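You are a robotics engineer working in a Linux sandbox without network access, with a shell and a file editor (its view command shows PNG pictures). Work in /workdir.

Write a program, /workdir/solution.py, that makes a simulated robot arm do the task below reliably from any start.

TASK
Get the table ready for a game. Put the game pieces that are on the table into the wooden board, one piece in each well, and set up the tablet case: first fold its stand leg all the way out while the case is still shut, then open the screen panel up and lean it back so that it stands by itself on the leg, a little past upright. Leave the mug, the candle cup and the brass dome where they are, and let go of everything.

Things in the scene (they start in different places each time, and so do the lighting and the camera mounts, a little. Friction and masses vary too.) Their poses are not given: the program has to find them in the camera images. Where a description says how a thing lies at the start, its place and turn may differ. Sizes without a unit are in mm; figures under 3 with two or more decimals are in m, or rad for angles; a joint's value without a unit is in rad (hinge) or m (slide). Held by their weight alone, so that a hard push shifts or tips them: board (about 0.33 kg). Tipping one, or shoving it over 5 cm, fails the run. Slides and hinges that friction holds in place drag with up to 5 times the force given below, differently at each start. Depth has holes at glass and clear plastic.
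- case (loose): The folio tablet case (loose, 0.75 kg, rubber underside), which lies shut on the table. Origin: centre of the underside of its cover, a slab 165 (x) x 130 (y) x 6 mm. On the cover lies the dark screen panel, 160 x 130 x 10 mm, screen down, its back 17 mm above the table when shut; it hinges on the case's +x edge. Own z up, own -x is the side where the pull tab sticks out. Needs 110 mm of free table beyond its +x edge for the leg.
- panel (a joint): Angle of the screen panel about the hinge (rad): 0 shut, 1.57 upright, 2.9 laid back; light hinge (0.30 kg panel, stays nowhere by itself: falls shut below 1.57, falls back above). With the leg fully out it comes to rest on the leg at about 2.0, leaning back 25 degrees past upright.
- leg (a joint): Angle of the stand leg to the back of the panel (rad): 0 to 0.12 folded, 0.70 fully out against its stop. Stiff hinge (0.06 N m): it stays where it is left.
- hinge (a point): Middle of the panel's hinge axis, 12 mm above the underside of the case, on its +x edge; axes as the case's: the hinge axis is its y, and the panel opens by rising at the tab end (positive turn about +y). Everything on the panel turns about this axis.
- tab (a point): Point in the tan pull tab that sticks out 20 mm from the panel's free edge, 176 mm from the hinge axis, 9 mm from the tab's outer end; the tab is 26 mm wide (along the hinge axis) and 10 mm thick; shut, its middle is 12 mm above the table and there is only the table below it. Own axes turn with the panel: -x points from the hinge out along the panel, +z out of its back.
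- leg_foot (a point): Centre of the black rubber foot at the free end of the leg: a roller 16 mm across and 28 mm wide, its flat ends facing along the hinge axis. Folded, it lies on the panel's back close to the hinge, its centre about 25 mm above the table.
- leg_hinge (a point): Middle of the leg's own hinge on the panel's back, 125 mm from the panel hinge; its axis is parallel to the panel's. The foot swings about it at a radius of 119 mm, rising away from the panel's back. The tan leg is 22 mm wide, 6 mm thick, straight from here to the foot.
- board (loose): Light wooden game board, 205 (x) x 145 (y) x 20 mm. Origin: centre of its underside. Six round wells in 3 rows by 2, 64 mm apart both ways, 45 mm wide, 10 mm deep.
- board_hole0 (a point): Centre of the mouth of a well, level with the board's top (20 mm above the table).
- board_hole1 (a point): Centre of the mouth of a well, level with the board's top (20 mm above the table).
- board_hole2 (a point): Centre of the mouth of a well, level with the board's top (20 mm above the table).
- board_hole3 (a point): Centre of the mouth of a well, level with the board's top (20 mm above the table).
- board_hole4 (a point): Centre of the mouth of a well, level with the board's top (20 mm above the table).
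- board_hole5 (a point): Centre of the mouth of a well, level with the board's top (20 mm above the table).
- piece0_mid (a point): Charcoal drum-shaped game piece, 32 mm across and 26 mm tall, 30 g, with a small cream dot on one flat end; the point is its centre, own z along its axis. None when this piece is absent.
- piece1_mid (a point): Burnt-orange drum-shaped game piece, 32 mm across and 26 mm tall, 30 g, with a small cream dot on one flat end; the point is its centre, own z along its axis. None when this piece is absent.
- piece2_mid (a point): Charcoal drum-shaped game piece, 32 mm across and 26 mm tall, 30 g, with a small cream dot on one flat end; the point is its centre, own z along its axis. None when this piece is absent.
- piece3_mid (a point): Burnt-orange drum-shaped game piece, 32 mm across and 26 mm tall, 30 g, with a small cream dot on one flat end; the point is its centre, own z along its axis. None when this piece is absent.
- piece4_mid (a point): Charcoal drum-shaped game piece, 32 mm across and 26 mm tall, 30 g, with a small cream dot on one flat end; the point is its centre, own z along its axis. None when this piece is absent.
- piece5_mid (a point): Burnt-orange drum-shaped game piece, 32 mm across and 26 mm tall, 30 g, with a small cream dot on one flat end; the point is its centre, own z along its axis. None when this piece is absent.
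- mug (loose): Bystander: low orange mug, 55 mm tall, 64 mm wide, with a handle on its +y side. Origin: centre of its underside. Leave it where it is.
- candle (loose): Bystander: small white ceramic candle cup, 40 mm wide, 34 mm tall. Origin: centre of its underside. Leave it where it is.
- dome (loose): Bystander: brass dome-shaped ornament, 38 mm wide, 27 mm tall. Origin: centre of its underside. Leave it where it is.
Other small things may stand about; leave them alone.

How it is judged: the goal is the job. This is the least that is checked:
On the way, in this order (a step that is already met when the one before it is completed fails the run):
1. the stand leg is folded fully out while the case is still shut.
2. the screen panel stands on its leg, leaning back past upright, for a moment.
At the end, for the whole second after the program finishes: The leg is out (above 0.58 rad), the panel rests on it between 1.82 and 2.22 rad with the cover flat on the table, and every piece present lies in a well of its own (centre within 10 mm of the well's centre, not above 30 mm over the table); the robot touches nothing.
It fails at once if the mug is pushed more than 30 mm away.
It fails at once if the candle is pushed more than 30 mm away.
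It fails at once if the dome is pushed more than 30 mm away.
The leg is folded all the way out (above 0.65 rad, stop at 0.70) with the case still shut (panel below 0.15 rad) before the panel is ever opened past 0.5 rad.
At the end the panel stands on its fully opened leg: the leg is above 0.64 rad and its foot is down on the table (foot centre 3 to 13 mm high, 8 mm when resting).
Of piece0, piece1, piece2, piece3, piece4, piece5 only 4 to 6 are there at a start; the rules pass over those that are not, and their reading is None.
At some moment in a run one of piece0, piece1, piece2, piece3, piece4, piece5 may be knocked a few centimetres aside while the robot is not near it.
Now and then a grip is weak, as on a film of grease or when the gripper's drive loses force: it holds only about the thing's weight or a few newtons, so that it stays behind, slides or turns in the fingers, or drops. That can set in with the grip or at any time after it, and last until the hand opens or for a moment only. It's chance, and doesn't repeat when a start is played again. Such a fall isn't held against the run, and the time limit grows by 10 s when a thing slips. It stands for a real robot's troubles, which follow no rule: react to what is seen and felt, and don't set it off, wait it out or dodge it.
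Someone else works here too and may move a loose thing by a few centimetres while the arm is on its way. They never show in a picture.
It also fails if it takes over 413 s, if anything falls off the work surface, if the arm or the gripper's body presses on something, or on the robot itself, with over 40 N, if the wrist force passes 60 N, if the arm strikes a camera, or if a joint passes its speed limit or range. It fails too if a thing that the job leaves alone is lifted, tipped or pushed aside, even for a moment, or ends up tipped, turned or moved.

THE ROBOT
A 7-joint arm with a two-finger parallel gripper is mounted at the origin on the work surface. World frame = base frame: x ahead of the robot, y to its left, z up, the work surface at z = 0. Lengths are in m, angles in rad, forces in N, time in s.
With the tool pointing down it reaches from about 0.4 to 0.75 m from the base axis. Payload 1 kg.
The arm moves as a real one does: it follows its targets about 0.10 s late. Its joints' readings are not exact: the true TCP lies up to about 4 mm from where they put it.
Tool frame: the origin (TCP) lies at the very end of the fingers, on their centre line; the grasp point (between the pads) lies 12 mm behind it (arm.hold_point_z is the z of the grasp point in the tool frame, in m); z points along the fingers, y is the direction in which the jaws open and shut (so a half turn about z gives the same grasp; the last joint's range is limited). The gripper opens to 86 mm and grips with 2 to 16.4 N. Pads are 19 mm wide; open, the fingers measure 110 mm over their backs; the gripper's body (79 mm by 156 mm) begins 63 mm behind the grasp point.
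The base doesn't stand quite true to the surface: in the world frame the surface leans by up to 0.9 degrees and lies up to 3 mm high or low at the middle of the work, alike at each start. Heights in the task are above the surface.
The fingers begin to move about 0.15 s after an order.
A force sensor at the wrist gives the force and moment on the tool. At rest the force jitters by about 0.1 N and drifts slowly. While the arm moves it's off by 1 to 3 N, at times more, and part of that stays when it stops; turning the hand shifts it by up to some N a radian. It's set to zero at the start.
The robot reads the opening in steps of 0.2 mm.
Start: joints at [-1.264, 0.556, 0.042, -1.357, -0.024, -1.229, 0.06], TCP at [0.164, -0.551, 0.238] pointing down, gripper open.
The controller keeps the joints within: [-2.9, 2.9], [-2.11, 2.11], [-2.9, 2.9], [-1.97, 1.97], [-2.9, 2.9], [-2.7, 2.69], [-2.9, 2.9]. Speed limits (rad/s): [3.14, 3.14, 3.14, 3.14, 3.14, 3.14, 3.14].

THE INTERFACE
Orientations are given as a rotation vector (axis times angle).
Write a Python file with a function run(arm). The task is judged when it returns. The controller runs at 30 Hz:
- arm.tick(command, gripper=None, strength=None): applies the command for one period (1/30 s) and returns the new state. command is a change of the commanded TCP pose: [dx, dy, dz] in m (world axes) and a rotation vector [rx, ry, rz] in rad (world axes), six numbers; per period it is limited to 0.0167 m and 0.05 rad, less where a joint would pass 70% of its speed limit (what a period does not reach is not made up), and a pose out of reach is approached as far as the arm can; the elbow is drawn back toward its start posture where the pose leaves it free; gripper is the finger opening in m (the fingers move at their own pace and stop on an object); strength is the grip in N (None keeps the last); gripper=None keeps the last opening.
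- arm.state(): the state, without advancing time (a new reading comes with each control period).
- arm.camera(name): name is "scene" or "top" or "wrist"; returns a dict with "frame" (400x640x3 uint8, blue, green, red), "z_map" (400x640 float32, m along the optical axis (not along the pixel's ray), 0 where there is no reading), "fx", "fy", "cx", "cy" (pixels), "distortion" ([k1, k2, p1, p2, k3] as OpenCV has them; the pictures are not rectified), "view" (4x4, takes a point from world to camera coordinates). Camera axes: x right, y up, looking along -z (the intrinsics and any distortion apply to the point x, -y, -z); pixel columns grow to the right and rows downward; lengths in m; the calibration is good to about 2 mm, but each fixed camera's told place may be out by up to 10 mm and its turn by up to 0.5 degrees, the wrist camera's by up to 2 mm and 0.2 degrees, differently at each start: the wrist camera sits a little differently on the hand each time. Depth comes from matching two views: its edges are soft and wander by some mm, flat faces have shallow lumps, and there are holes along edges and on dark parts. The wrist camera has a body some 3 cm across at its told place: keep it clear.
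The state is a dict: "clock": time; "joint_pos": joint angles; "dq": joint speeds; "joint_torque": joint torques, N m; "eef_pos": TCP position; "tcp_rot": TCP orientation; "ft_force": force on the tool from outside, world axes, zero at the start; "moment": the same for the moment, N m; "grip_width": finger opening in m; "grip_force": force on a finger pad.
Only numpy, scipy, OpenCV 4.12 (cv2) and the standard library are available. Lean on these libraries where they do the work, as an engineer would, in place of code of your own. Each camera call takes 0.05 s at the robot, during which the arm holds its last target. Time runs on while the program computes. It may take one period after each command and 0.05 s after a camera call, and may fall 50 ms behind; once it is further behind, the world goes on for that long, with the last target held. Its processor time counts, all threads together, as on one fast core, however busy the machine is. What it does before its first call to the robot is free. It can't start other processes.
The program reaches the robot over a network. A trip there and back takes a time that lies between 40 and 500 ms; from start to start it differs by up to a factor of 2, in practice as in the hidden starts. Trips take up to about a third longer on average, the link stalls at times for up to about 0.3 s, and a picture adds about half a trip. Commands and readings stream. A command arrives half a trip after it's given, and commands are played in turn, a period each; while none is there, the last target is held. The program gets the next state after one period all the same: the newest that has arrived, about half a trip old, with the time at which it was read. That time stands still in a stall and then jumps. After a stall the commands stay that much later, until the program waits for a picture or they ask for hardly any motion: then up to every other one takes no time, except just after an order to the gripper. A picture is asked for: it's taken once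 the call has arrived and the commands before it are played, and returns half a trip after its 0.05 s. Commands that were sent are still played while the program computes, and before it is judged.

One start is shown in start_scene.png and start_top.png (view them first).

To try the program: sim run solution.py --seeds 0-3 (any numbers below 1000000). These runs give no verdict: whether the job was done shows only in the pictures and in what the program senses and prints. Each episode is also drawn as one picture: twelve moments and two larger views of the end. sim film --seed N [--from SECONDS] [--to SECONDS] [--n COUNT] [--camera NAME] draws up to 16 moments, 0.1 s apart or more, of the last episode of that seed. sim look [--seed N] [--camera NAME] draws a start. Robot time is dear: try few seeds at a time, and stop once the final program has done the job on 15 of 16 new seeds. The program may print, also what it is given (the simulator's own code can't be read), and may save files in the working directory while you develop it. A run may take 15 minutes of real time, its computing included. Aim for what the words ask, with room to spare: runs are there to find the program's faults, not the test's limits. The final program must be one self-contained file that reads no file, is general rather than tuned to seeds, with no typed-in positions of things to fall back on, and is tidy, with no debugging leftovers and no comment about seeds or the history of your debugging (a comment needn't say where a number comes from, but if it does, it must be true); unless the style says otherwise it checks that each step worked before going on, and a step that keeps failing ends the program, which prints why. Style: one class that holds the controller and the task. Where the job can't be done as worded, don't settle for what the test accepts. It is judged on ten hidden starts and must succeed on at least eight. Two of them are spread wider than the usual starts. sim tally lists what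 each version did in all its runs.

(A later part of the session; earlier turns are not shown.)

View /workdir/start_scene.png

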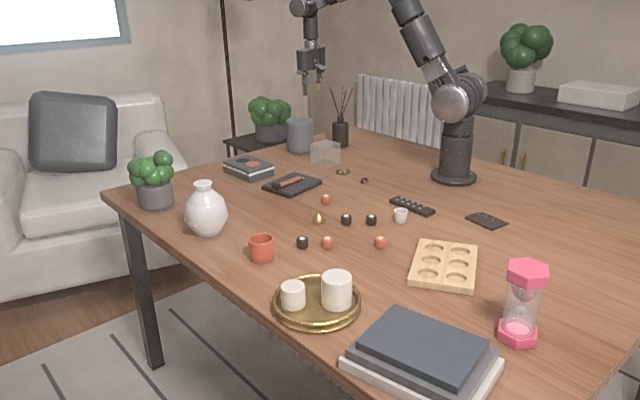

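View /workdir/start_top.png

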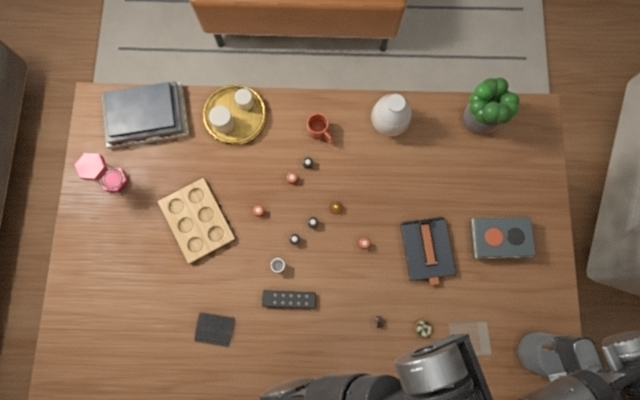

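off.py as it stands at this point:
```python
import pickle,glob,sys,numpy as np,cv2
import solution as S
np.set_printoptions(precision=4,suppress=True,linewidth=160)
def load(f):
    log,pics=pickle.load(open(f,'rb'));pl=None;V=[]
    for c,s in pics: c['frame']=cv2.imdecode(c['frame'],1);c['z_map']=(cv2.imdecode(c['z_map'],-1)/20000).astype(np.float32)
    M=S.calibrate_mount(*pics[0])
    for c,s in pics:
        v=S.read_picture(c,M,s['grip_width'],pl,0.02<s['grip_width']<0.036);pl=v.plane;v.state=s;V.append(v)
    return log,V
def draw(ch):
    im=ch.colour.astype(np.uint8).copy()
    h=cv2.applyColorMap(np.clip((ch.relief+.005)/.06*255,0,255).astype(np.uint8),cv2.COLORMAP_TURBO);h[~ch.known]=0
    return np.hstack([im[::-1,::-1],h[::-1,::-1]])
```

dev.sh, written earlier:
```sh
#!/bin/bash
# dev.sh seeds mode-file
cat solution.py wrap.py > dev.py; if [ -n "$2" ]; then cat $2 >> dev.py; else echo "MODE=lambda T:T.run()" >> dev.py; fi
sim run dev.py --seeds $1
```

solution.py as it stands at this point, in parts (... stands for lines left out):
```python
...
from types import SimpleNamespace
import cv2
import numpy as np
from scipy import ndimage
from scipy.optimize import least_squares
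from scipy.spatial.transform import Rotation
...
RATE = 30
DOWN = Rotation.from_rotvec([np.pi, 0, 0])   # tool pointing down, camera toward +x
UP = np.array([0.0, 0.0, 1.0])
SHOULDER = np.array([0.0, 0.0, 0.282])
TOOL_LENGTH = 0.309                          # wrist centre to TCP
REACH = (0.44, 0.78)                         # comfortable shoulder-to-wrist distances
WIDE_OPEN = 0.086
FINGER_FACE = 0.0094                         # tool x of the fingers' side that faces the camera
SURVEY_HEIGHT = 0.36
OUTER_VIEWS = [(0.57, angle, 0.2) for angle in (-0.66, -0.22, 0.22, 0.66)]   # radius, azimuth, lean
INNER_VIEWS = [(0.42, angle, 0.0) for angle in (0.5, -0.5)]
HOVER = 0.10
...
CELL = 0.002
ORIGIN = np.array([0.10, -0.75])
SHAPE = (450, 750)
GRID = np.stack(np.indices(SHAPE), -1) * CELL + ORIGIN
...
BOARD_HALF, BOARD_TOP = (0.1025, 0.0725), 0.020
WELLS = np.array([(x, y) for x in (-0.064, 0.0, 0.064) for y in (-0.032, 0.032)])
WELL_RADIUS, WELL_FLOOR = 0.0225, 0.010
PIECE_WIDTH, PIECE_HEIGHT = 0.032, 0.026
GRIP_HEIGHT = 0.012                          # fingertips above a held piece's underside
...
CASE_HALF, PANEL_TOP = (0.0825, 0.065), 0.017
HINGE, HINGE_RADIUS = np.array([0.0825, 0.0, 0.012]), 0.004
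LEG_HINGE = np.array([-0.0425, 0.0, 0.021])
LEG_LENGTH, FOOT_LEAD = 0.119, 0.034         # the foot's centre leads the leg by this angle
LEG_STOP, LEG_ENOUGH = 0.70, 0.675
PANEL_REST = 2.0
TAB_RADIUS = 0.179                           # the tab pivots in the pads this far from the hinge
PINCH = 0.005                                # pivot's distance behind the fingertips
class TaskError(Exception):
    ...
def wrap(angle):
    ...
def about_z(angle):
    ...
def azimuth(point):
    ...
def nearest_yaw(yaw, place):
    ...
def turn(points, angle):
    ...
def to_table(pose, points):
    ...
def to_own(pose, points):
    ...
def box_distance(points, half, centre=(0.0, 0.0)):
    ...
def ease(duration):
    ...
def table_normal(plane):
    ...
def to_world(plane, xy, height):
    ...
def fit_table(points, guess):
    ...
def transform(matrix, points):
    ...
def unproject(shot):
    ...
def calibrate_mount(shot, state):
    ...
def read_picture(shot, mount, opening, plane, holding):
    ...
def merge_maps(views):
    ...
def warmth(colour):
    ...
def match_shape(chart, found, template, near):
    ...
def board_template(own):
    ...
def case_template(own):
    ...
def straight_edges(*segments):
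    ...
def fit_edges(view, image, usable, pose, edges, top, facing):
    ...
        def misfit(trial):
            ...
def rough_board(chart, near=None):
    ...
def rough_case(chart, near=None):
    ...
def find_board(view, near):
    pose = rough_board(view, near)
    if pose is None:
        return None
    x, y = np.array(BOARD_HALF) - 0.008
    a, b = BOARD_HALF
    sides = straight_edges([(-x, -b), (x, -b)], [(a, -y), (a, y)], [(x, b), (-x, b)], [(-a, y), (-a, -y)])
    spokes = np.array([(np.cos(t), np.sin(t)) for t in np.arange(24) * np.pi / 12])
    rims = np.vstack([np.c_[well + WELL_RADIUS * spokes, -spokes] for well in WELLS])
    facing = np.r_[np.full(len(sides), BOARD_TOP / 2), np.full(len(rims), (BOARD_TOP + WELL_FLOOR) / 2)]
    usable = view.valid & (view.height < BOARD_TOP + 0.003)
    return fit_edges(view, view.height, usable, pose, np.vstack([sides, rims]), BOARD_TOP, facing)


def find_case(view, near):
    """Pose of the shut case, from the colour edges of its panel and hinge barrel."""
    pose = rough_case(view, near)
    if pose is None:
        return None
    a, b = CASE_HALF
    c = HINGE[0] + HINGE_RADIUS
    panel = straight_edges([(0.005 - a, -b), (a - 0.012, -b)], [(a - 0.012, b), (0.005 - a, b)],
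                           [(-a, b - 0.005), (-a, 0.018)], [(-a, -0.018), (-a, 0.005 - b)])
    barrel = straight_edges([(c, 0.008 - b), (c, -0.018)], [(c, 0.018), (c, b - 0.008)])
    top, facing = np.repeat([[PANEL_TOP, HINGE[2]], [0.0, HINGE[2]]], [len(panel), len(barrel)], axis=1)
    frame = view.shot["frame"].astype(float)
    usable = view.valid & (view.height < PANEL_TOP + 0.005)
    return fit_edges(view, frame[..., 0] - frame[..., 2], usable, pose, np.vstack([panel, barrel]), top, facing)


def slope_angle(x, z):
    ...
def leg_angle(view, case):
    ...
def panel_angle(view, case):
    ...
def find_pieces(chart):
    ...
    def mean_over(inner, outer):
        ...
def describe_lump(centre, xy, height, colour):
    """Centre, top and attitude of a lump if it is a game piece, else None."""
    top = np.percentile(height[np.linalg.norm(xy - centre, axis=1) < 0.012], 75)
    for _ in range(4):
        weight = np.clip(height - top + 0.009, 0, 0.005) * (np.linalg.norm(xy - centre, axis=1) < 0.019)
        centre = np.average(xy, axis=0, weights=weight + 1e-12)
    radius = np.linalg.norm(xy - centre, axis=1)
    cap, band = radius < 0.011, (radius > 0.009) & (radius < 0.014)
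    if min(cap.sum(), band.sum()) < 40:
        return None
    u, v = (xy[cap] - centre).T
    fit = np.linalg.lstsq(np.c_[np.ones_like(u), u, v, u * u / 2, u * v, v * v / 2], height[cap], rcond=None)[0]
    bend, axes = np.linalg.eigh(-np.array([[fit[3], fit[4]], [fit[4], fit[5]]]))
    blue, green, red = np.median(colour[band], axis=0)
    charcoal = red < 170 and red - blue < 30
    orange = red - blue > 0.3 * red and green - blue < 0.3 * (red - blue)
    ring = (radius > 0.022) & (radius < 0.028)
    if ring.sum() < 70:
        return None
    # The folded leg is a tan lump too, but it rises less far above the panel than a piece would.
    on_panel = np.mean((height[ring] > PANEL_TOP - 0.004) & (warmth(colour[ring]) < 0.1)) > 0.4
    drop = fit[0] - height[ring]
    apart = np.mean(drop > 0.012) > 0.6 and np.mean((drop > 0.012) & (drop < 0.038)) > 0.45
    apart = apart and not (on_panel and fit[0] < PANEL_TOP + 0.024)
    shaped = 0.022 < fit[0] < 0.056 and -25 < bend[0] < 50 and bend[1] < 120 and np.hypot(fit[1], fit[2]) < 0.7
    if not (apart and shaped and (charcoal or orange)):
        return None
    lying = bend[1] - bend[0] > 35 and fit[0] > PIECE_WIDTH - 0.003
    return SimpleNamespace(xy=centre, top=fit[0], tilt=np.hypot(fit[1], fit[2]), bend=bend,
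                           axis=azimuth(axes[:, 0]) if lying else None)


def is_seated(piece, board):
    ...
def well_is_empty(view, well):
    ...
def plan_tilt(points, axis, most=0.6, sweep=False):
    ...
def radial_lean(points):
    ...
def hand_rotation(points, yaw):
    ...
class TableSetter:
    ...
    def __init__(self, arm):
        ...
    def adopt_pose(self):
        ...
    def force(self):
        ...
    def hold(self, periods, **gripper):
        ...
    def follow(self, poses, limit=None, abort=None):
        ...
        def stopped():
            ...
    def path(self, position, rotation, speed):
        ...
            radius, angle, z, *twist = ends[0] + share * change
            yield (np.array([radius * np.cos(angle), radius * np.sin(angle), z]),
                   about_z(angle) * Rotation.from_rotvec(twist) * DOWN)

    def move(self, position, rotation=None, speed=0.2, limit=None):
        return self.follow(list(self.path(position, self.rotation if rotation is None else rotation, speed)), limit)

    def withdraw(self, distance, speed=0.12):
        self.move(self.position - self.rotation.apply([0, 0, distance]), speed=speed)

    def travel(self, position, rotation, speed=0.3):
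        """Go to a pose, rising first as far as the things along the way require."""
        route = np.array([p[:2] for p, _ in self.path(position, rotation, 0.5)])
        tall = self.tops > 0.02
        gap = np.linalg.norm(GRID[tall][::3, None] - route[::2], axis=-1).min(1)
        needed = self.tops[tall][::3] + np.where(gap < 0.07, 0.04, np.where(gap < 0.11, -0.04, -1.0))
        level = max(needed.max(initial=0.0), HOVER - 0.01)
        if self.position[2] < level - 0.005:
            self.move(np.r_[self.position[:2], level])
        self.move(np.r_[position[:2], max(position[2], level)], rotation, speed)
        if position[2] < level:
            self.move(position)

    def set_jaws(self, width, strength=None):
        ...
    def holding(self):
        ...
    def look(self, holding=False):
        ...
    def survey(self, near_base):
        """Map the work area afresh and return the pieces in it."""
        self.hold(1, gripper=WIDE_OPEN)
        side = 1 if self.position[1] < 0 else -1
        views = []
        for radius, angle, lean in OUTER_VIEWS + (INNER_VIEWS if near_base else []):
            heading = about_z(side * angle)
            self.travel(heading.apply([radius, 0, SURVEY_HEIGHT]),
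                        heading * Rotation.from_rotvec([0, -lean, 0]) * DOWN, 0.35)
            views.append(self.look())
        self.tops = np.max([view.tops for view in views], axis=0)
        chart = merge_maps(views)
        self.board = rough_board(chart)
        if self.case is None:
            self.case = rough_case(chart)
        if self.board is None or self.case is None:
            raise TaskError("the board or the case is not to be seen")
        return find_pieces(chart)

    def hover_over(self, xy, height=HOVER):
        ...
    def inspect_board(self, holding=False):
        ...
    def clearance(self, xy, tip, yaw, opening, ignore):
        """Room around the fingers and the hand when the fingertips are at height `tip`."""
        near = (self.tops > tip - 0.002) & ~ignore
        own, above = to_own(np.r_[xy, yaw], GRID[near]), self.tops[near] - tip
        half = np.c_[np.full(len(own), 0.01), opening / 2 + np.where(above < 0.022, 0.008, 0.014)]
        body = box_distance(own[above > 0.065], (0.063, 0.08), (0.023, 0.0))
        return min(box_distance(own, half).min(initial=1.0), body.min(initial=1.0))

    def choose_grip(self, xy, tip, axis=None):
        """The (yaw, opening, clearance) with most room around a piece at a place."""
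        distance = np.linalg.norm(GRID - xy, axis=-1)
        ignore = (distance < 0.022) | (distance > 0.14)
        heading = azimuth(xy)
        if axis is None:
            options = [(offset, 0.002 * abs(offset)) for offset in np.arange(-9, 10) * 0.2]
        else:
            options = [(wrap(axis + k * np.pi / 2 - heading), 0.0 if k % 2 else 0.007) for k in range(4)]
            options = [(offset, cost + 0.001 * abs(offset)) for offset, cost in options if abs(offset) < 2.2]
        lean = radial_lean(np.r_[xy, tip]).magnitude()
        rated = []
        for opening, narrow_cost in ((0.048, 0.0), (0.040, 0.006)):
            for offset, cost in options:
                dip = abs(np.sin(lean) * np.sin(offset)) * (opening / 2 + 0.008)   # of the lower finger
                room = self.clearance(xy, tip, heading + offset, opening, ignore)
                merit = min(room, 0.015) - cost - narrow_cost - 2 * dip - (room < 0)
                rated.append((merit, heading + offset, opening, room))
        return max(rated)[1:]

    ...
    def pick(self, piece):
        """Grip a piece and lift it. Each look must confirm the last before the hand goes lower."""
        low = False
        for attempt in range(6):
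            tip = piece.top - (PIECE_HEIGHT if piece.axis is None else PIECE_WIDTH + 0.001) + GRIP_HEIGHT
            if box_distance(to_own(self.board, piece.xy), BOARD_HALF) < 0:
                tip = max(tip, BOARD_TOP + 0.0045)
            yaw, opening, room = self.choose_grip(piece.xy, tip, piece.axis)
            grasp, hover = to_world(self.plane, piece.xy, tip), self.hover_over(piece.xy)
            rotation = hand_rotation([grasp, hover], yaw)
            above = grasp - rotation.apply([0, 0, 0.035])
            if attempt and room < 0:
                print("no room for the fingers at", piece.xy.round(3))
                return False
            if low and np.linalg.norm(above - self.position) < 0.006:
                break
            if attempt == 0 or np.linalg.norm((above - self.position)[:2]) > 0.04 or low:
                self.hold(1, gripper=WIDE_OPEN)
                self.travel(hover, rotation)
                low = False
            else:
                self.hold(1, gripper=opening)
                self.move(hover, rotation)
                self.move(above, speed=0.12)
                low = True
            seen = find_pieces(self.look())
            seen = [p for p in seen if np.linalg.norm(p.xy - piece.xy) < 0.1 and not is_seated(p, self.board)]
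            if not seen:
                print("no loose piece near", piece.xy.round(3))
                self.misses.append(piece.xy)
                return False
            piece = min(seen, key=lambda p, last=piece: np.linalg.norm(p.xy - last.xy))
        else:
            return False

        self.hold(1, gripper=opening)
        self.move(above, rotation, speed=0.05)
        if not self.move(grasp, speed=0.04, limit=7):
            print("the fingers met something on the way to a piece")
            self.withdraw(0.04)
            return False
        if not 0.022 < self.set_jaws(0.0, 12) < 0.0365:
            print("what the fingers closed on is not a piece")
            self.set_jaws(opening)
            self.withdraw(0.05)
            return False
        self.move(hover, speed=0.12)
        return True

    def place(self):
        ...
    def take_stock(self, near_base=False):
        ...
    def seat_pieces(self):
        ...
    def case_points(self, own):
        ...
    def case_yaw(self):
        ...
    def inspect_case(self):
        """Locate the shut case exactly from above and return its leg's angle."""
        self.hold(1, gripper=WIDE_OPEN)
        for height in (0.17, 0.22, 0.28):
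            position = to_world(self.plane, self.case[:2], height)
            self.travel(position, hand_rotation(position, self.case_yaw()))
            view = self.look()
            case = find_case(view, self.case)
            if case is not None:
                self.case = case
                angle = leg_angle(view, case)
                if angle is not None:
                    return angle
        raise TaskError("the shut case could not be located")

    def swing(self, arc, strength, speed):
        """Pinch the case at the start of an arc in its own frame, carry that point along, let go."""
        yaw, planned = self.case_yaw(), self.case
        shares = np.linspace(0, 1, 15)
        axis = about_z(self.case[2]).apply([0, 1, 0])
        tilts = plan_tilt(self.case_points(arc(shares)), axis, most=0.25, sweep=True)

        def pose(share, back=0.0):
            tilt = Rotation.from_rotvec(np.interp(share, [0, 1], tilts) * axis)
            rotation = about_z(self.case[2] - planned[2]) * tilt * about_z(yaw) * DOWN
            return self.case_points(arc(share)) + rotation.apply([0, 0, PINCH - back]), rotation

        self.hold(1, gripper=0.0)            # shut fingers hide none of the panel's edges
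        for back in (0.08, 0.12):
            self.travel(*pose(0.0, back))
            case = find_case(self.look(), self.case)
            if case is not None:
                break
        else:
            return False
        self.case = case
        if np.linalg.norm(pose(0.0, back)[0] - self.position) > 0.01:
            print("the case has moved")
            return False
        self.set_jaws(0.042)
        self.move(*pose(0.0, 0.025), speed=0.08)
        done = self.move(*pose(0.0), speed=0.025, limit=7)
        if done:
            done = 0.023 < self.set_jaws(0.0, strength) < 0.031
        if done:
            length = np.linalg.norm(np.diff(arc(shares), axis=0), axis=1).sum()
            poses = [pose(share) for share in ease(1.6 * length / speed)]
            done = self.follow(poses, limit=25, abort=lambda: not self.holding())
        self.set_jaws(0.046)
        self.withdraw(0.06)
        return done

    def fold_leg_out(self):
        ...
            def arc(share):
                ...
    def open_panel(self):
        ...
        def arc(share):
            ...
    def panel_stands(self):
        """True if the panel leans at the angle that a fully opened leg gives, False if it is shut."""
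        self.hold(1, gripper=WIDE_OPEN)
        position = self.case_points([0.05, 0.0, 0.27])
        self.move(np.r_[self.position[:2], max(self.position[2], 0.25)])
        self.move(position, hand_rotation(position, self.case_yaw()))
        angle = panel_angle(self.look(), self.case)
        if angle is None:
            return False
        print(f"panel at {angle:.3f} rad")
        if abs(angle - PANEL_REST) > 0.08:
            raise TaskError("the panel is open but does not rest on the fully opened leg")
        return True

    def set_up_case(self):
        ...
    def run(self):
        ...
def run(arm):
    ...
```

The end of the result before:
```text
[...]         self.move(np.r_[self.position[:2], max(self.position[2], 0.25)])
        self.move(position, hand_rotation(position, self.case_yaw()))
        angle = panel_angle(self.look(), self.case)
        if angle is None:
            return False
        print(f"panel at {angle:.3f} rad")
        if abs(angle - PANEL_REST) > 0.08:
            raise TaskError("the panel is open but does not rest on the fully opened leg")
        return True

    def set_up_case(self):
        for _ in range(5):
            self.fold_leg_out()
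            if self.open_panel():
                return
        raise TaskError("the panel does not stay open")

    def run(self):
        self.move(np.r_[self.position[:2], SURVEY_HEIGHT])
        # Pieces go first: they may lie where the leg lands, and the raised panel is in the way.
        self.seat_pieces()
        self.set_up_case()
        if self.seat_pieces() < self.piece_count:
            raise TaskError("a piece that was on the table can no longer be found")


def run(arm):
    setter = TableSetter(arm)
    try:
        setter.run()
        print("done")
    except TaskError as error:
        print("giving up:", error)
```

```bash
cd /workdir; python3 - <<'E'
s=open('solution.py').read()
def rep(a,b):
    global s
    assert s.count(a)==1,(s.count(a),a)
    s=s.replace(a,b)
rep('''speed=0.3):
        """Go to a pose, rising first as far as the things along the way require."""''','''speed=0.3, jaws=None):
        """Go to a pose. Rise first as far as the things along the way require, then set the jaws."""''')
rep('''            self.move(np.r_[self.position[:2], level])
''','''            self.move(np.r_[self.position[:2], level])
        self.hold(1, gripper=jaws)
''')
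rep('''        self.hold(1, gripper=WIDE_OPEN)
        side =''','''        side =''')
rep("* DOWN, 0.35)","* DOWN, 0.35, WIDE_OPEN)")
rep('''                self.hold(1, gripper=WIDE_OPEN)
                self.travel(hover, rotation)
''','''                self.travel(hover, rotation, jaws=WIDE_OPEN)
''')
rep('''        self.hold(1, gripper=WIDE_OPEN)
        for height in (0.17''','''        for height in (0.17''')
rep("self.travel(position, hand_rotation(position, self.case_yaw()))","self.travel(position, hand_rotation(position, self.case_yaw()), jaws=WIDE_OPEN)")
rep('''        self.hold(1, gripper=0.0)            # shut fingers hide none of the panel's edges
''','')
rep("self.travel(*pose(0.0, back))","self.travel(*pose(0.0, back), jaws=0.0)   # shut fingers hide none of the panel's edges")
rep('''        self.hold(1, gripper=WIDE_OPEN)
        position = self.case_points([0.05, 0.0, 0.27])
        self.move(np.r_[self.position[:2], max(self.position[2], 0.25)])
''','''        position = self.case_points([0.05, 0.0, 0.27])
        self.move(np.r_[self.position[:2], max(self.position[2], 0.25)])
        self.hold(1, gripper=WIDE_OPEN)
''')
rep('''    def choose_grip(self, xy, tip, axis=None):
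        """The (yaw, opening, clearance) with most room around a piece at a place."""''','''    def choose_grip(self, xy, tip, axis=None, last_yaw=None):
        """The (yaw, opening, clearance) with most room around a piece and least turning.

        `axis` is the direction of a piece that lies on its side; its flat ends are preferred.
        """''')
rep('''            options = [(offset, 0.002 * abs(offset)) for offset in np.arange(-9, 10) * 0.2]
''','''            preferred = 0.0 if last_yaw is None else last_yaw - heading
            options = [(offset, 0.003 * abs(offset - preferred)) for offset in np.arange(-18, 19) * 0.1]
''')
rep("        low = False\n        for attempt","        low, yaw = False, None\n        for attempt")
rep("self.choose_grip(piece.xy, tip, piece.axis)","self.choose_grip(piece.xy, tip, piece.axis, yaw)")
rep(", tilt=np.hypot(fit[1], fit[2]), bend=bend,\n                           axis=",", tilt=np.hypot(fit[1], fit[2]),\n                           axis=")
rep('''    def withdraw(self, distance, speed=0.12):
        self.move(self.position - self.rotation.apply([0, 0, distance]), speed=speed)''','''    def withdraw(self, distance):
        self.move(self.position - self.rotation.apply([0, 0, distance]), speed=0.12)''')
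rep("        self.move(hover, speed=0.12)\n        return True","        self.move(hover, speed=0.12)\n        return True")
open('solution.py','w').write(s)
E
rm -f old/* data/r_*; time sim run solution.py --seeds 100-107
```

```text
seed 100: ran (211.13 s, 13.88 s of it while the program computed)
  peaks (forces smoothed over 0.04 s; joint_speed as a share of its limit): {'wrist_N': 5.36, 'joint_speed': 0.34}; upsets: ['piece5 knocked at 7.1 s']
  printed:
    0 pieces seated, 6 loose
    6 pieces seated, 0 loose
    leg at 0.059 rad
    leg at 0.686 rad
    panel at 1.996 rad
    6 pieces seated, 0 loose
    done
seed 101: ran (162.68 s, 11.62 s of it while the program computed)
  peaks (forces smoothed over 0.04 s; joint_speed as a share of its limit): {'wrist_N': 9.93, 'joint_speed': 0.36}; upsets: ['piece1 knocked at 26.5 s']
  printed:
    0 pieces seated, 4 loose
    the piece touched down early
    4 pieces seated, 0 loose
    leg at 0.005 rad
    leg at 0.694 rad
    panel at 2.004 rad
    4 pieces seated, 0 loose
    done
seed 102: ran (229.15 s, 13.86 s of it while the program computed)
  peaks (forces smoothed over 0.04 s; joint_speed as a share of its limit): {'wrist_N': 6.85, 'joint_speed': 0.38}; upsets: ['piece3 knocked at 9.4 s', 'case was moved 26 mm at 113.0 s']
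  printed:
    0 pieces seated, 6 loose
    6 pieces seated, 0 loose
    leg at 0.092 rad
    leg at 0.689 rad
    panel at 1.998 rad
    6 pieces seated, 0 loose
    done
seed 103: ran (195.3 s, 12.59 s of it while the program computed)
  peaks (forces smoothed over 0.04 s; joint_speed as a share of its limit): {'wrist_N': 7.08, 'joint_speed': 0.34}; upsets: ['piece3 knocked at 30.7 s', 'case was moved 18 mm at 145.7 s']
  printed:
    0 pieces seated, 5 loose
    5 pieces seated, 0 loose
    leg at 0.062 rad
    leg at 0.699 rad
    panel at 2.007 rad
    5 pieces seated, 0 loose
    done
seed 104: ran (205.26 s, 12.78 s of it while the program computed)
  peaks (forces smoothed over 0.04 s; joint_speed as a share of its limit): {'wrist_N': 18.02, 'joint_speed': 0.37}; upsets: ['piece1 knocked at 31.5 s']
  printed:
    0 pieces seated, 5 loose
    the piece touched down early
    5 pieces seated, 0 loose
    leg at 0.050 rad
    leg at 0.689 rad
    panel at 1.996 rad
    5 pieces seated, 0 loose
    done
seed 105: ran (224.13 s, 13.71 s of it while the program computed)
  peaks (forces smoothed over 0.04 s; joint_speed as a share of its limit): {'wrist_N': 10.79, 'joint_speed': 0.37}; upsets: ['piece2 knocked at 25.3 s', 'case was moved 29 mm at 109.7 s']
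  printed:
    0 pieces seated, 6 loose
    the piece touched down early
    6 pieces seated, 0 loose
    leg at 0.010 rad
    leg at 0.703 rad
    panel at 1.994 rad
    6 pieces seated, 0 loose
    done
seed 106: ran (168.39 s, 11.56 s of it while the program computed)
  peaks (forces smoothed over 0.04 s; joint_speed as a share of its limit): {'wrist_N': 14.9, 'joint_speed': 0.36}; upsets: ['piece2 knocked at 39.2 s']
  printed:
    0 pieces seated, 4 loose
    4 pieces seated, 0 loose
    leg at 0.024 rad
    leg at 0.685 rad
    panel at 1.999 rad
    4 pieces seated, 0 loose
    done
seed 107: ran (193.4 s, 14.03 s of it while the program computed)
  peaks (forces smoothed over 0.04 s; joint_speed as a share of its limit): {'wrist_N': 5.53, 'joint_speed': 0.37}; upsets: ['piece1 knocked at 44.6 s']
  printed:
    0 pieces seated, 4 loose
    the piece slipped out of the fingers
    2 pieces seated, 2 loose
    4 pieces seated, 0 loose
    leg at 0.105 rad
    leg at 0.701 rad
    panel at 2.004 rad
    4 pieces seated, 0 loose
    done
seed 100 drawn, picture: /workdir/pics/film_28_100.png
seed 101 drawn, picture: /workdir/pics/film_28_101.png
seed 102 drawn, picture: /workdir/pics/film_28_102.png
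seed 103 drawn, picture: /workdir/pics/film_28_103.png
seed 104 drawn, picture: /workdir/pics/film_28_104.png
seed 105 drawn, picture: /workdir/pics/film_28_105.png
seed 106 drawn, picture: /workdir/pics/film_28_106.png
seed 107 drawn, picture: /workdir/pics/film_28_107.png
8 run

real	5m56.345s
user	0m0.023s
sys	0m0.009s
```

```bash
cd /workdir; sim film --seed 107 --from 62 --to 78 --n 16 --camera wrist; ./dev.sh 104,106
```

View /workdir/pics/film_28_107.png

```text
picture: /workdir/pics/part_3_107.png
seed 104: ran (208.77 s, 14.17 s of it while the program computed)
  peaks (forces smoothed over 0.04 s; joint_speed as a share of its limit): {'wrist_N': 6.59, 'joint_speed': 0.37}; upsets: ['piece1 knocked at 28.4 s']
  printed:
    [16.7 p5] 0 pieces seated, 5 loose
    [133.3 p31] 5 pieces seated, 0 loose
    [139.0 p32] leg at 0.050 rad
    [144.3 p33] the case has moved
    [144.3 p33] the pull on the leg was cut short
    [146.2 p34] leg at 0.044 rad
    [148.1 p35] the case has moved
    [148.1 p35] the pull on the leg was cut short
    [149.9 p36] leg at 0.046 rad
    [166.7 p38] leg at 0.687 rad
    [166.7 p38] case [ 0.478  0.2   -1.165] landing room 0.056 tab room 0.148
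    [190.8 p40] panel at 2.007 rad
    [205.4 p45] 5 pieces seated, 0 loose
    [205.4 p45] done
    [205.4 p45] /workdir/data/r_1799222051_430.pk
seed 106: ran (196.26 s, 14.26 s of it while the program computed)
  peaks (forces smoothed over 0.04 s; joint_speed as a share of its limit): {'wrist_N': 5.53, 'joint_speed': 0.35}; upsets: ['piece2 knocked at 39.2 s']
  printed:
    [15.1 p5] 0 pieces seated, 4 loose
    [49.9 p12] the piece slipped out of the fingers
    [65.4 p17] 1 pieces seated, 3 loose
    [144.9 p34] 4 pieces seated, 0 loose
    [149.9 p35] leg at 0.026 rad
    [162.6 p37] leg at 0.686 rad
    [162.6 p37] case [ 0.572 -0.291 -1.163] landing room 0.078 tab room 0.004
    [180.5 p39] panel at 2.001 rad
    [193.2 p44] 4 pieces seated, 0 loose
    [193.2 p44] done
    [193.2 p44] /workdir/data/r_1799222042_993.pk
seed 104 drawn, picture: /workdir/pics/film_30_104.png
seed 106 drawn, picture: /workdir/pics/film_30_106.png
2 run
```

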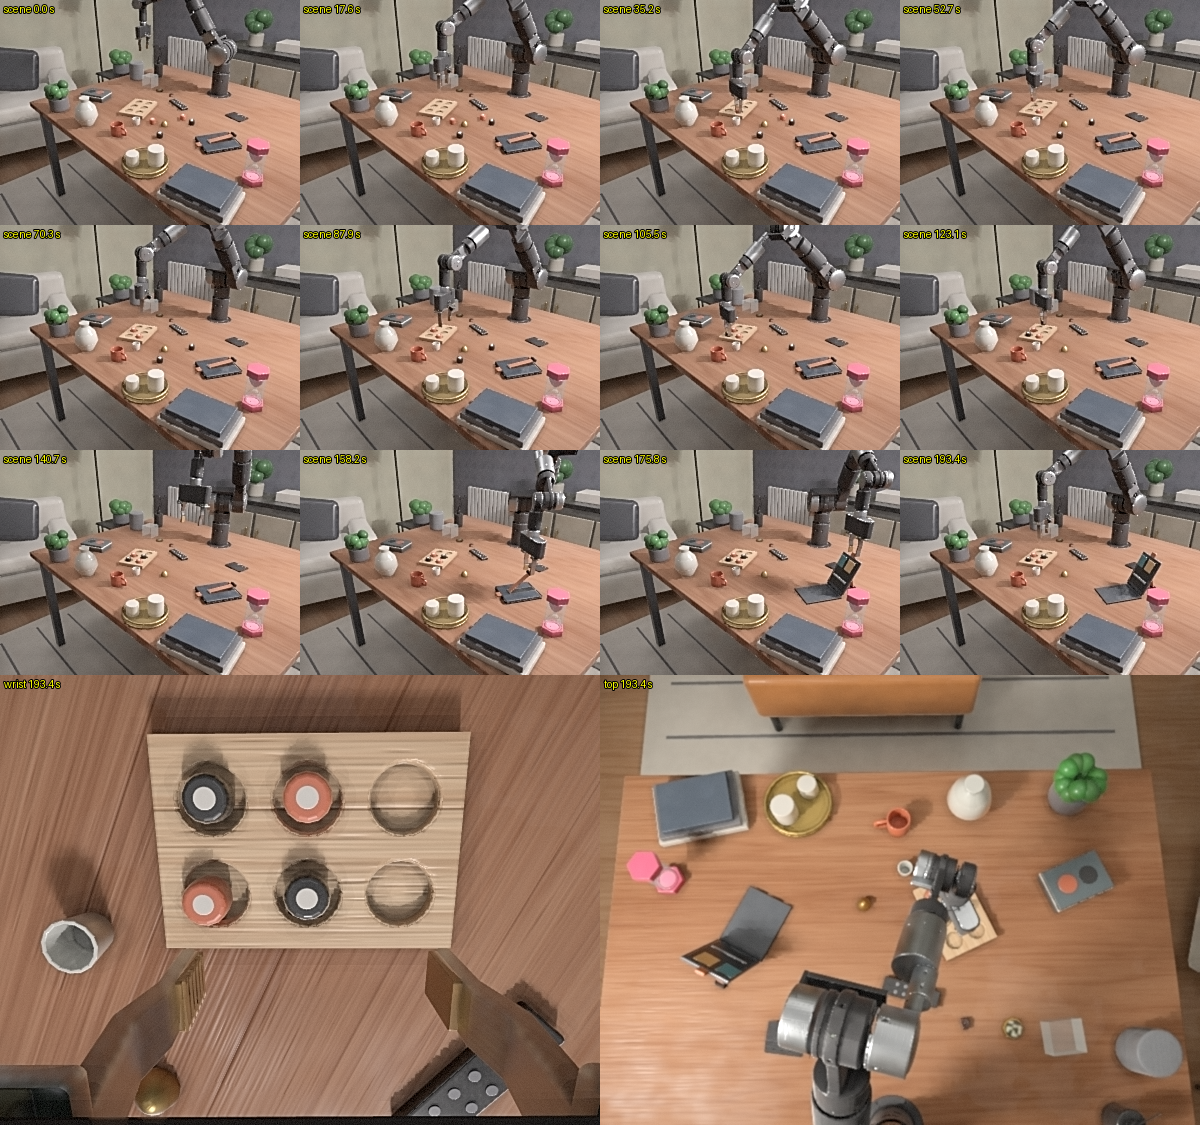

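```bash
cd /workdir; cat > a15.py <<'E'
from off import *
log,V=load('data/r_1799222051_430.pk');n=np.array([.478,.2,-1.165])
for i in range(32,40):
    v=V[i];s=v.state;l=[x for x in log if x[2]['clock']<s['clock']-.05][-1]
    print(i,round(s['clock'],1),S.rough_case(v,n),S.find_case(v,n),'pos',s['eef_pos'],'err',(s['eef_pos']-l[3])*1000,s['joint_pos'].round(2),np.abs(s['dq']).max().round(3))
cv2.imwrite('m.png',np.vstack([np.hstack([V[i].shot['frame'],V[i+1].shot['frame']]) for i in (32,36)]))
log,_=pickle.load(open('data/r_1799222042_993.pk','rb'))
for l in log[::5]:
    s=l[2]
    if 43<s['clock']<50: print(round(s['clock'],2),s['eef_pos'],round(s['grip_width'],4),round(s['grip_force'],1))
E
python3 a15.py
```

View /workdir/m.png

```text
32 139.8 [ 0.476  0.202 -1.165] [ 0.478   0.2005 -1.169 ] pos [0.4794 0.1985 0.1724] err [0.0225 0.0235 0.3312] [ 0.23  0.46  0.3  -1.72 -0.16 -0.98 -1.37] 0.001
33 145.1 [ 0.48   0.198 -1.165] [ 0.4821  0.1897 -1.1688] pos [0.5083 0.1305 0.1074] err [ 0.0684 -0.1251 -0.0489] [ 0.49  0.71 -0.31 -1.59  0.26 -0.88  1.26] 0.002
34 146.8 [ 0.476  0.202 -1.165] [ 0.4774  0.2001 -1.1699] pos [0.4862 0.1915 0.1725] err [0.6381 0.7973 0.7907] [ 0.58  0.59 -0.25 -1.55  0.17 -1.01  1.45] 0.02
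35 148.8 [ 0.48   0.194 -1.165] [ 0.4819  0.1899 -1.1686] pos [0.5067 0.1297 0.1051] err [-1.0217 -0.6312 -1.8192] [ 0.41  0.67 -0.18 -1.63  0.15 -0.86  1.34] 0.003
36 150.6 [ 0.476  0.202 -1.165] [ 0.4774  0.2002 -1.1705] pos [0.4851 0.1909 0.1725] err [-0.1875  0.0026  0.8132] [ 0.52  0.56 -0.15 -1.59  0.09 -1.    1.51] 0.007
37 152.6 [ 0.48   0.198 -1.165] [ 0.477   0.2015 -1.1717] pos [0.5082 0.1305 0.1073] err [0.4965 0.2582 0.2132] [ 0.37  0.65 -0.11 -1.65  0.09 -0.85  1.39] 0.005
38 167.4 [ 0.476  0.202 -1.165] [ 0.4775  0.1999 -1.1646] pos [0.4803 0.2022 0.1718] err [-0.1804 -0.3857  0.1302] [ 0.23  0.47  0.3  -1.71 -0.16 -0.98 -1.37] 0.002
39 173.6 [ 0.476  0.202 -1.165] [ 0.4777  0.1992 -1.1672] pos [0.4397 0.2883 0.0877] err [ 0.0379 -0.2959 -1.2399] [ 0.77  0.72 -0.23 -1.62  0.21 -0.83  1.62] 0.014
43.07 [ 0.6993 -0.029   0.045 ] 0.048 0.0
43.23 [ 0.6975 -0.0288  0.0354] 0.048 0.0
43.39 [ 0.6974 -0.0289  0.0282] 0.048 0.0
43.57 [ 0.6972 -0.0288  0.0215] 0.048 0.0
43.72 [ 0.6971 -0.0288  0.0174] 0.048 0.0
43.89 [ 0.6971 -0.0289  0.0147] 0.048 0.0
44.07 [ 0.6972 -0.0289  0.0142] 0.048 0.0
44.22 [ 0.697  -0.0288  0.0137] 0.048 0.0
44.38 [ 0.6968 -0.0288  0.0133] 0.048 0.0
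44.57 [ 0.6967 -0.0288  0.013 ] 0.0472 0.0
44.73 [ 0.6966 -0.0288  0.0127] 0.0316 12.0
44.88 [ 0.6966 -0.0289  0.0127] 0.0316 6.7
45.07 [ 0.6963 -0.0288  0.0121] 0.0319 1.8
45.22 [ 0.6968 -0.0289  0.0133] 0.0319 1.8
45.38 [ 0.697  -0.0288  0.014 ] 0.0319 1.8
45.57 [ 0.6971 -0.0288  0.0142] 0.0319 1.8
45.73 [ 0.6975 -0.0287  0.0155] 0.0319 1.8
45.9 [ 0.6958 -0.0288  0.0251] 0.0174 0.0
46.06 [ 0.6956 -0.0285  0.0401] 0.0006 0.0
46.21 [ 0.6975 -0.0288  0.0587] 0.0005 0.0
46.39 [ 0.6983 -0.0287  0.0796] 0.0005 0.0
46.55 [ 0.6987 -0.0287  0.0935] 0.0005 0.0
46.73 [ 0.6989 -0.0287  0.1015] 0.0005 0.0
46.89 [ 0.6986 -0.0284  0.1016] 0.0005 0.0
47.07 [ 0.6991 -0.026   0.1046] 0.0005 0.0
47.23 [ 0.6954 -0.0179  0.1047] 0.0005 0.0
47.4 [ 0.6918 -0.0038  0.107 ] 0.0005 0.0
47.56 [0.6869 0.012  0.1096] 0.0005 0.0
47.73 [0.6803 0.0319 0.1128] 0.0005 0.0
47.89 [0.672  0.054  0.1166] 0.0005 0.0
48.06 [0.662  0.0778 0.1207] 0.0005 0.0
48.22 [0.6512 0.101  0.1248] 0.0005 0.0
48.4 [0.6372 0.1278 0.1297] 0.0005 0.0
48.57 [0.6235 0.1513 0.1342] 0.0005 0.0
48.73 [0.61   0.1723 0.1383] 0.0005 0.0
48.88 [0.5966 0.1915 0.1422] 0.0005 0.0
49.06 [0.5823 0.2102 0.1462] 0.0005 0.0
49.23 [0.5694 0.226  0.1497] 0.0005 0.0
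49.4 [0.5589 0.238  0.1524] 0.0005 0.0
49.57 [0.5512 0.2468 0.1548] 0.0005 0.0
49.73 [0.5443 0.2568 0.1564] 0.0005 0.0
49.9 [0.5406 0.2587 0.1559] 0.0005 0.0
```

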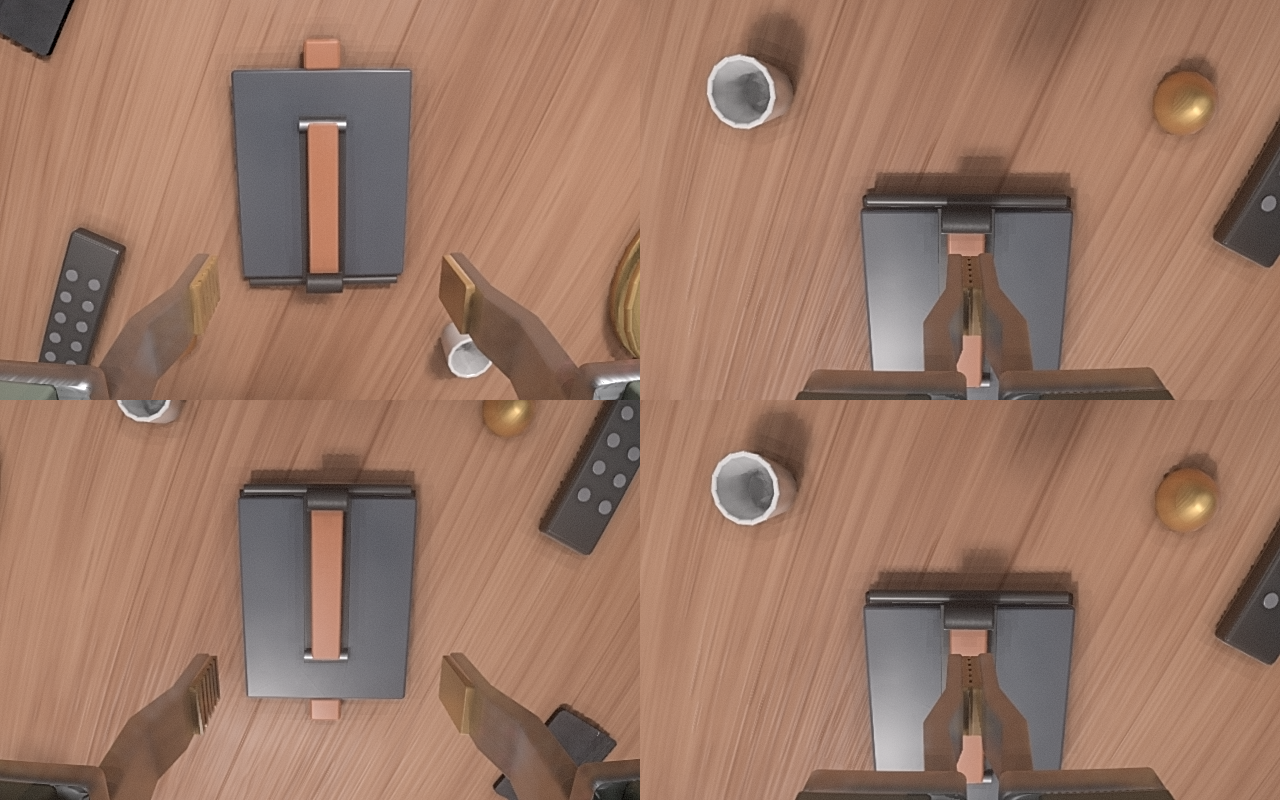

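```bash
cd /workdir; cp solution.py prev.py; python3 - <<'E'
s=open('solution.py').read()
a='''    frame = view.shot["frame"].astype(float)
    usable = view.valid & (view.height < PANEL_TOP + 0.005)
    return fit_edges(view, frame[..., 0] - frame[..., 2], usable,'''
assert a in s
s=s.replace(a,'''    coolness = -warmth(view.shot["frame"].astype(float))   # a ratio, so shadows make no edges
    usable = view.valid & (view.height < PANEL_TOP + 0.005)
    return fit_edges(view, coolness, usable,''')
open('solution.py','w').write(s)
E
cat > a16.py <<'E'
from off import *
import prev
np.set_printoptions(precision=1)
for f,n,idx in (('data/r_1799222051_430.pk',[.4777,.2,-1.168],range(32,40)),('data/r_1799222042_993.pk',[.572,-.291,-1.163],range(35,39))):
    log,V=load(f);n=np.array(n)
    for i in idx:
        o=[]
        for M in (prev,S):
            c=M.find_case(V[i],n);o.append(None if c is None else np.r_[S.to_own(n,c[:2]),c[2]-n[2]]*1000)
        print(i,*o)
E
python3 a16.py
```

```text
32 [-0.3  0.5 -1.3] [-0.7  0.6 -4.1]
33 [11.3  0.1 -0.4] [-3.1 -0.3 -6.5]
34 [-0.3 -0.2 -1.6] [ 0.5 -0.6  4. ]
35 [11.  -0.1 -0.3] [-3.  -0.3 -6.4]
36 [-0.3 -0.2 -2.4] [ 0.3 -0.6  5.5]
37 [-1.6 -0.  -5.3] [-3.1 -0.6 -3. ]
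38 [ 0.  -0.2  3.2] [-0.3 -0.   8.5]
39 [ 0.7 -0.4  1.4] [ 0.7 -0.5  1.7]
35 [-3.   0.5 -5.2] [-2.8  0.5 -6.2]
36 [-4.   0.3 -5.6] [-4.4  0.2  1.6]
37 [ 0.1 -0.1 -0.1] [-0.  -0.  -1.8]
38 [ 0.7 -0.1 -1.2] [ 0.4 -0.6 -3.3]
```

```bash
cd /workdir; cat > a17.py <<'E'
from off import *
np.set_printoptions(precision=0,linewidth=220)
for f,n,idx in (('data/r_1799222051_430.pk',[.4777,.2,-1.168],(32,33,34,38,39)),('data/r_1799222042_993.pk',[.572,-.291,-1.163],(35,36,37,38))):
    log,V=load(f);n=np.array(n)
    import prev
    for i in idx:
        v=V[i];c=n if f.endswith('430.pk') else prev.find_case(v,n);fr=v.shot['frame'].astype(float)
        t=np.median(fr[v.valid&(abs(v.height)<.003)],0);im=fr[...,0]-fr[...,2]*t[0]/t[2]
        for xs in (np.arange(.070,.100,.001),-np.arange(.070,.100,.001)):
            own=np.array([[(x,y) for x in xs] for y in np.r_[np.arange(-.055,-.025,.002),np.arange(.025,.055,.002)]])
            W=S.to_world(v.plane,S.to_table(c,own),.017*np.ones(own.shape[:2])).reshape(-1,3)
            px=cv2.projectPoints(S.transform(np.diag([1.,-1,-1,1])@np.linalg.inv(v.camera),W),np.zeros(3),np.zeros(3),v.matrix,v.shot['distortion'])[0].reshape(*own.shape[:2],2).transpose(2,0,1)[::-1]
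            print(i,'+' if xs[0]>0 else '-',int(S.to_own(c,v.eye[:2])[0]*1000),S.ndimage.map_coordinates(im,px,order=1).mean(0).round().astype(int))
E
python3 a17.py
```

```text
32 + -65 [43 43 43 42 39 29 17 16 31 42 33 22 14  9  7  1 -3 -4 -2  0 -1 -2 -3 -3 -3 -3 -4 -4 -4 -4]
32 - -65 [47 47 47 47 47 47 47 47 47 46 47 60 36 27 15  5  1  3  2  3  3  2  2  2  2  5  4  4  4  4]
33 + 143 [48 48 48 48 40 27 18 10 17 24 33 50 29 21 14  8  5  3  0 -1 -2 -1 -1 -1 -2 -1 -2  0 -3  0]
33 - 143 [0 0 0 0 0 0 0 0 0 0 0 0 0 0 0 0 0 0 0 0 0 0 0 0 0 0 0 0 0 0]
34 + 78 [44 44 43 43 41 29 18  9 20 21 42 38 24 16  8  3  4  0 -3 -3 -2 -2 -2 -3 -6 -3  0  0 -1 -2]
34 - 78 [55 56 56 56 56 56 56 56 56 55 52 40 28 22 15 10  9 10 10 10 10 10 10 10 10 10 11 12 12 12]
38 + -68 [42 42 41 41 40 34 23 14 22 38 36 24 17  9  8  6  0 -4 -5 -2 -1 -1 -2 -3 -3 -3 -4 -4 -4 -3]
38 - -68 [47 47 46 47 47 47 47 47 46 45 52 48 28 21  9  2  2  2  2  3  2  2  2  2  4  4  4  4  4  5]
39 + -28 [0 0 0 0 0 0 0 0 0 0 0 0 0 0 0 0 0 0 0 0 0 0 0 0 0 0 0 0 0 0]
39 - -28 [45 45 45 45 46 46 45 46 46 45 58 29 25  9  3  2  3  3  3  3  3  2  5  5  4  4  6  5  6  6]
35 + 65 [51 51 51 51 51 41 23 13 16 18 28 36 30 25 14  8  3 -3 -5 -4 -5 -6 -6 -3 -3 -4 -5 -3 -3 -4]
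35 - 65 [52 52 52 52 52 52 53 52 51 49 42 32 26 17  9  5  4  5  5  5  5  5  4  4  4  5  6  6  6  6]
36 + 144 [55 55 55 54 55 52 43 28 20 15 28 22 30 38 29 27 17 10  7  2 -1 -1 -2 -1 -2 -3 -3 -4 -4 -1]
36 - 144 [0 0 0 0 0 0 0 0 0 0 0 0 0 0 0 0 0 0 0 0 0 0 0 0 0 0 0 0 0 0]
37 + 63 [49 49 49 49 49 40 22 13 19 19 29 37 32 28 16 10  4 -2 -5 -5 -7 -7 -3 -1 -3 -3 -4 -2 -3 -3]
37 - 63 [53 53 53 53 53 53 53 53 53 51 44 34 28 18  9  5  4  5  5  5  5  5  5  5  4  4  6  6  6  6]
38 + -30 [0 0 0 0 0 0 0 0 0 0 0 0 0 0 0 0 0 0 0 0 0 0 0 0 0 0 0 0 0 0]
38 - -30 [51 51 51 51 51 51 51 51 51 51 52 43 29 24  7  3  2  3  2  3  3  2  2  4  3  3  2  3  3  3]
```

```bash
cd /workdir; python3 - <<'E'
s=open('solution.py').read()
s=s.replace('''    coolness = -warmth(view.shot["frame"].astype(float))   # a ratio, so shadows make no edges
''','').replace("fit_edges(view, coolness,","fit_edges(view, view.height,").replace("[0.0, HINGE[2]]]","[PANEL_TOP / 2, HINGE[2]]]")
open('solution.py','w').write(s)
E
python3 a16.py
```

```text
32 [-0.3  0.5 -1.3] [-0.4  0.2 -2.8]
33 [11.3  0.1 -0.4] [-1.3 -0.1 -3.8]
34 [-0.3 -0.2 -1.6] [ 0.4 -0.  -4. ]
35 [11.  -0.1 -0.3] [-1.1 -0.1 -2.8]
36 [-0.3 -0.2 -2.4] [-0.1 -0.  -2.5]
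37 [-1.6 -0.  -5.3] [-1.1 -0.2 -0.4]
38 [ 0.  -0.2  3.2] [ 0.1 -0.5  0.3]
39 [ 0.7 -0.4  1.4] [ 0.6 -0.2  1.7]
35 [-3.   0.5 -5.2] [-3.5  0.3  0.5]
36 [-4.   0.3 -5.6] [-3.5  0.4 -4.1]
37 [ 0.1 -0.1 -0.1] [-0.2 -0.3 -1.4]
38 [ 0.7 -0.1 -1.2] [ 0.7 -0.4 -2.1]
```

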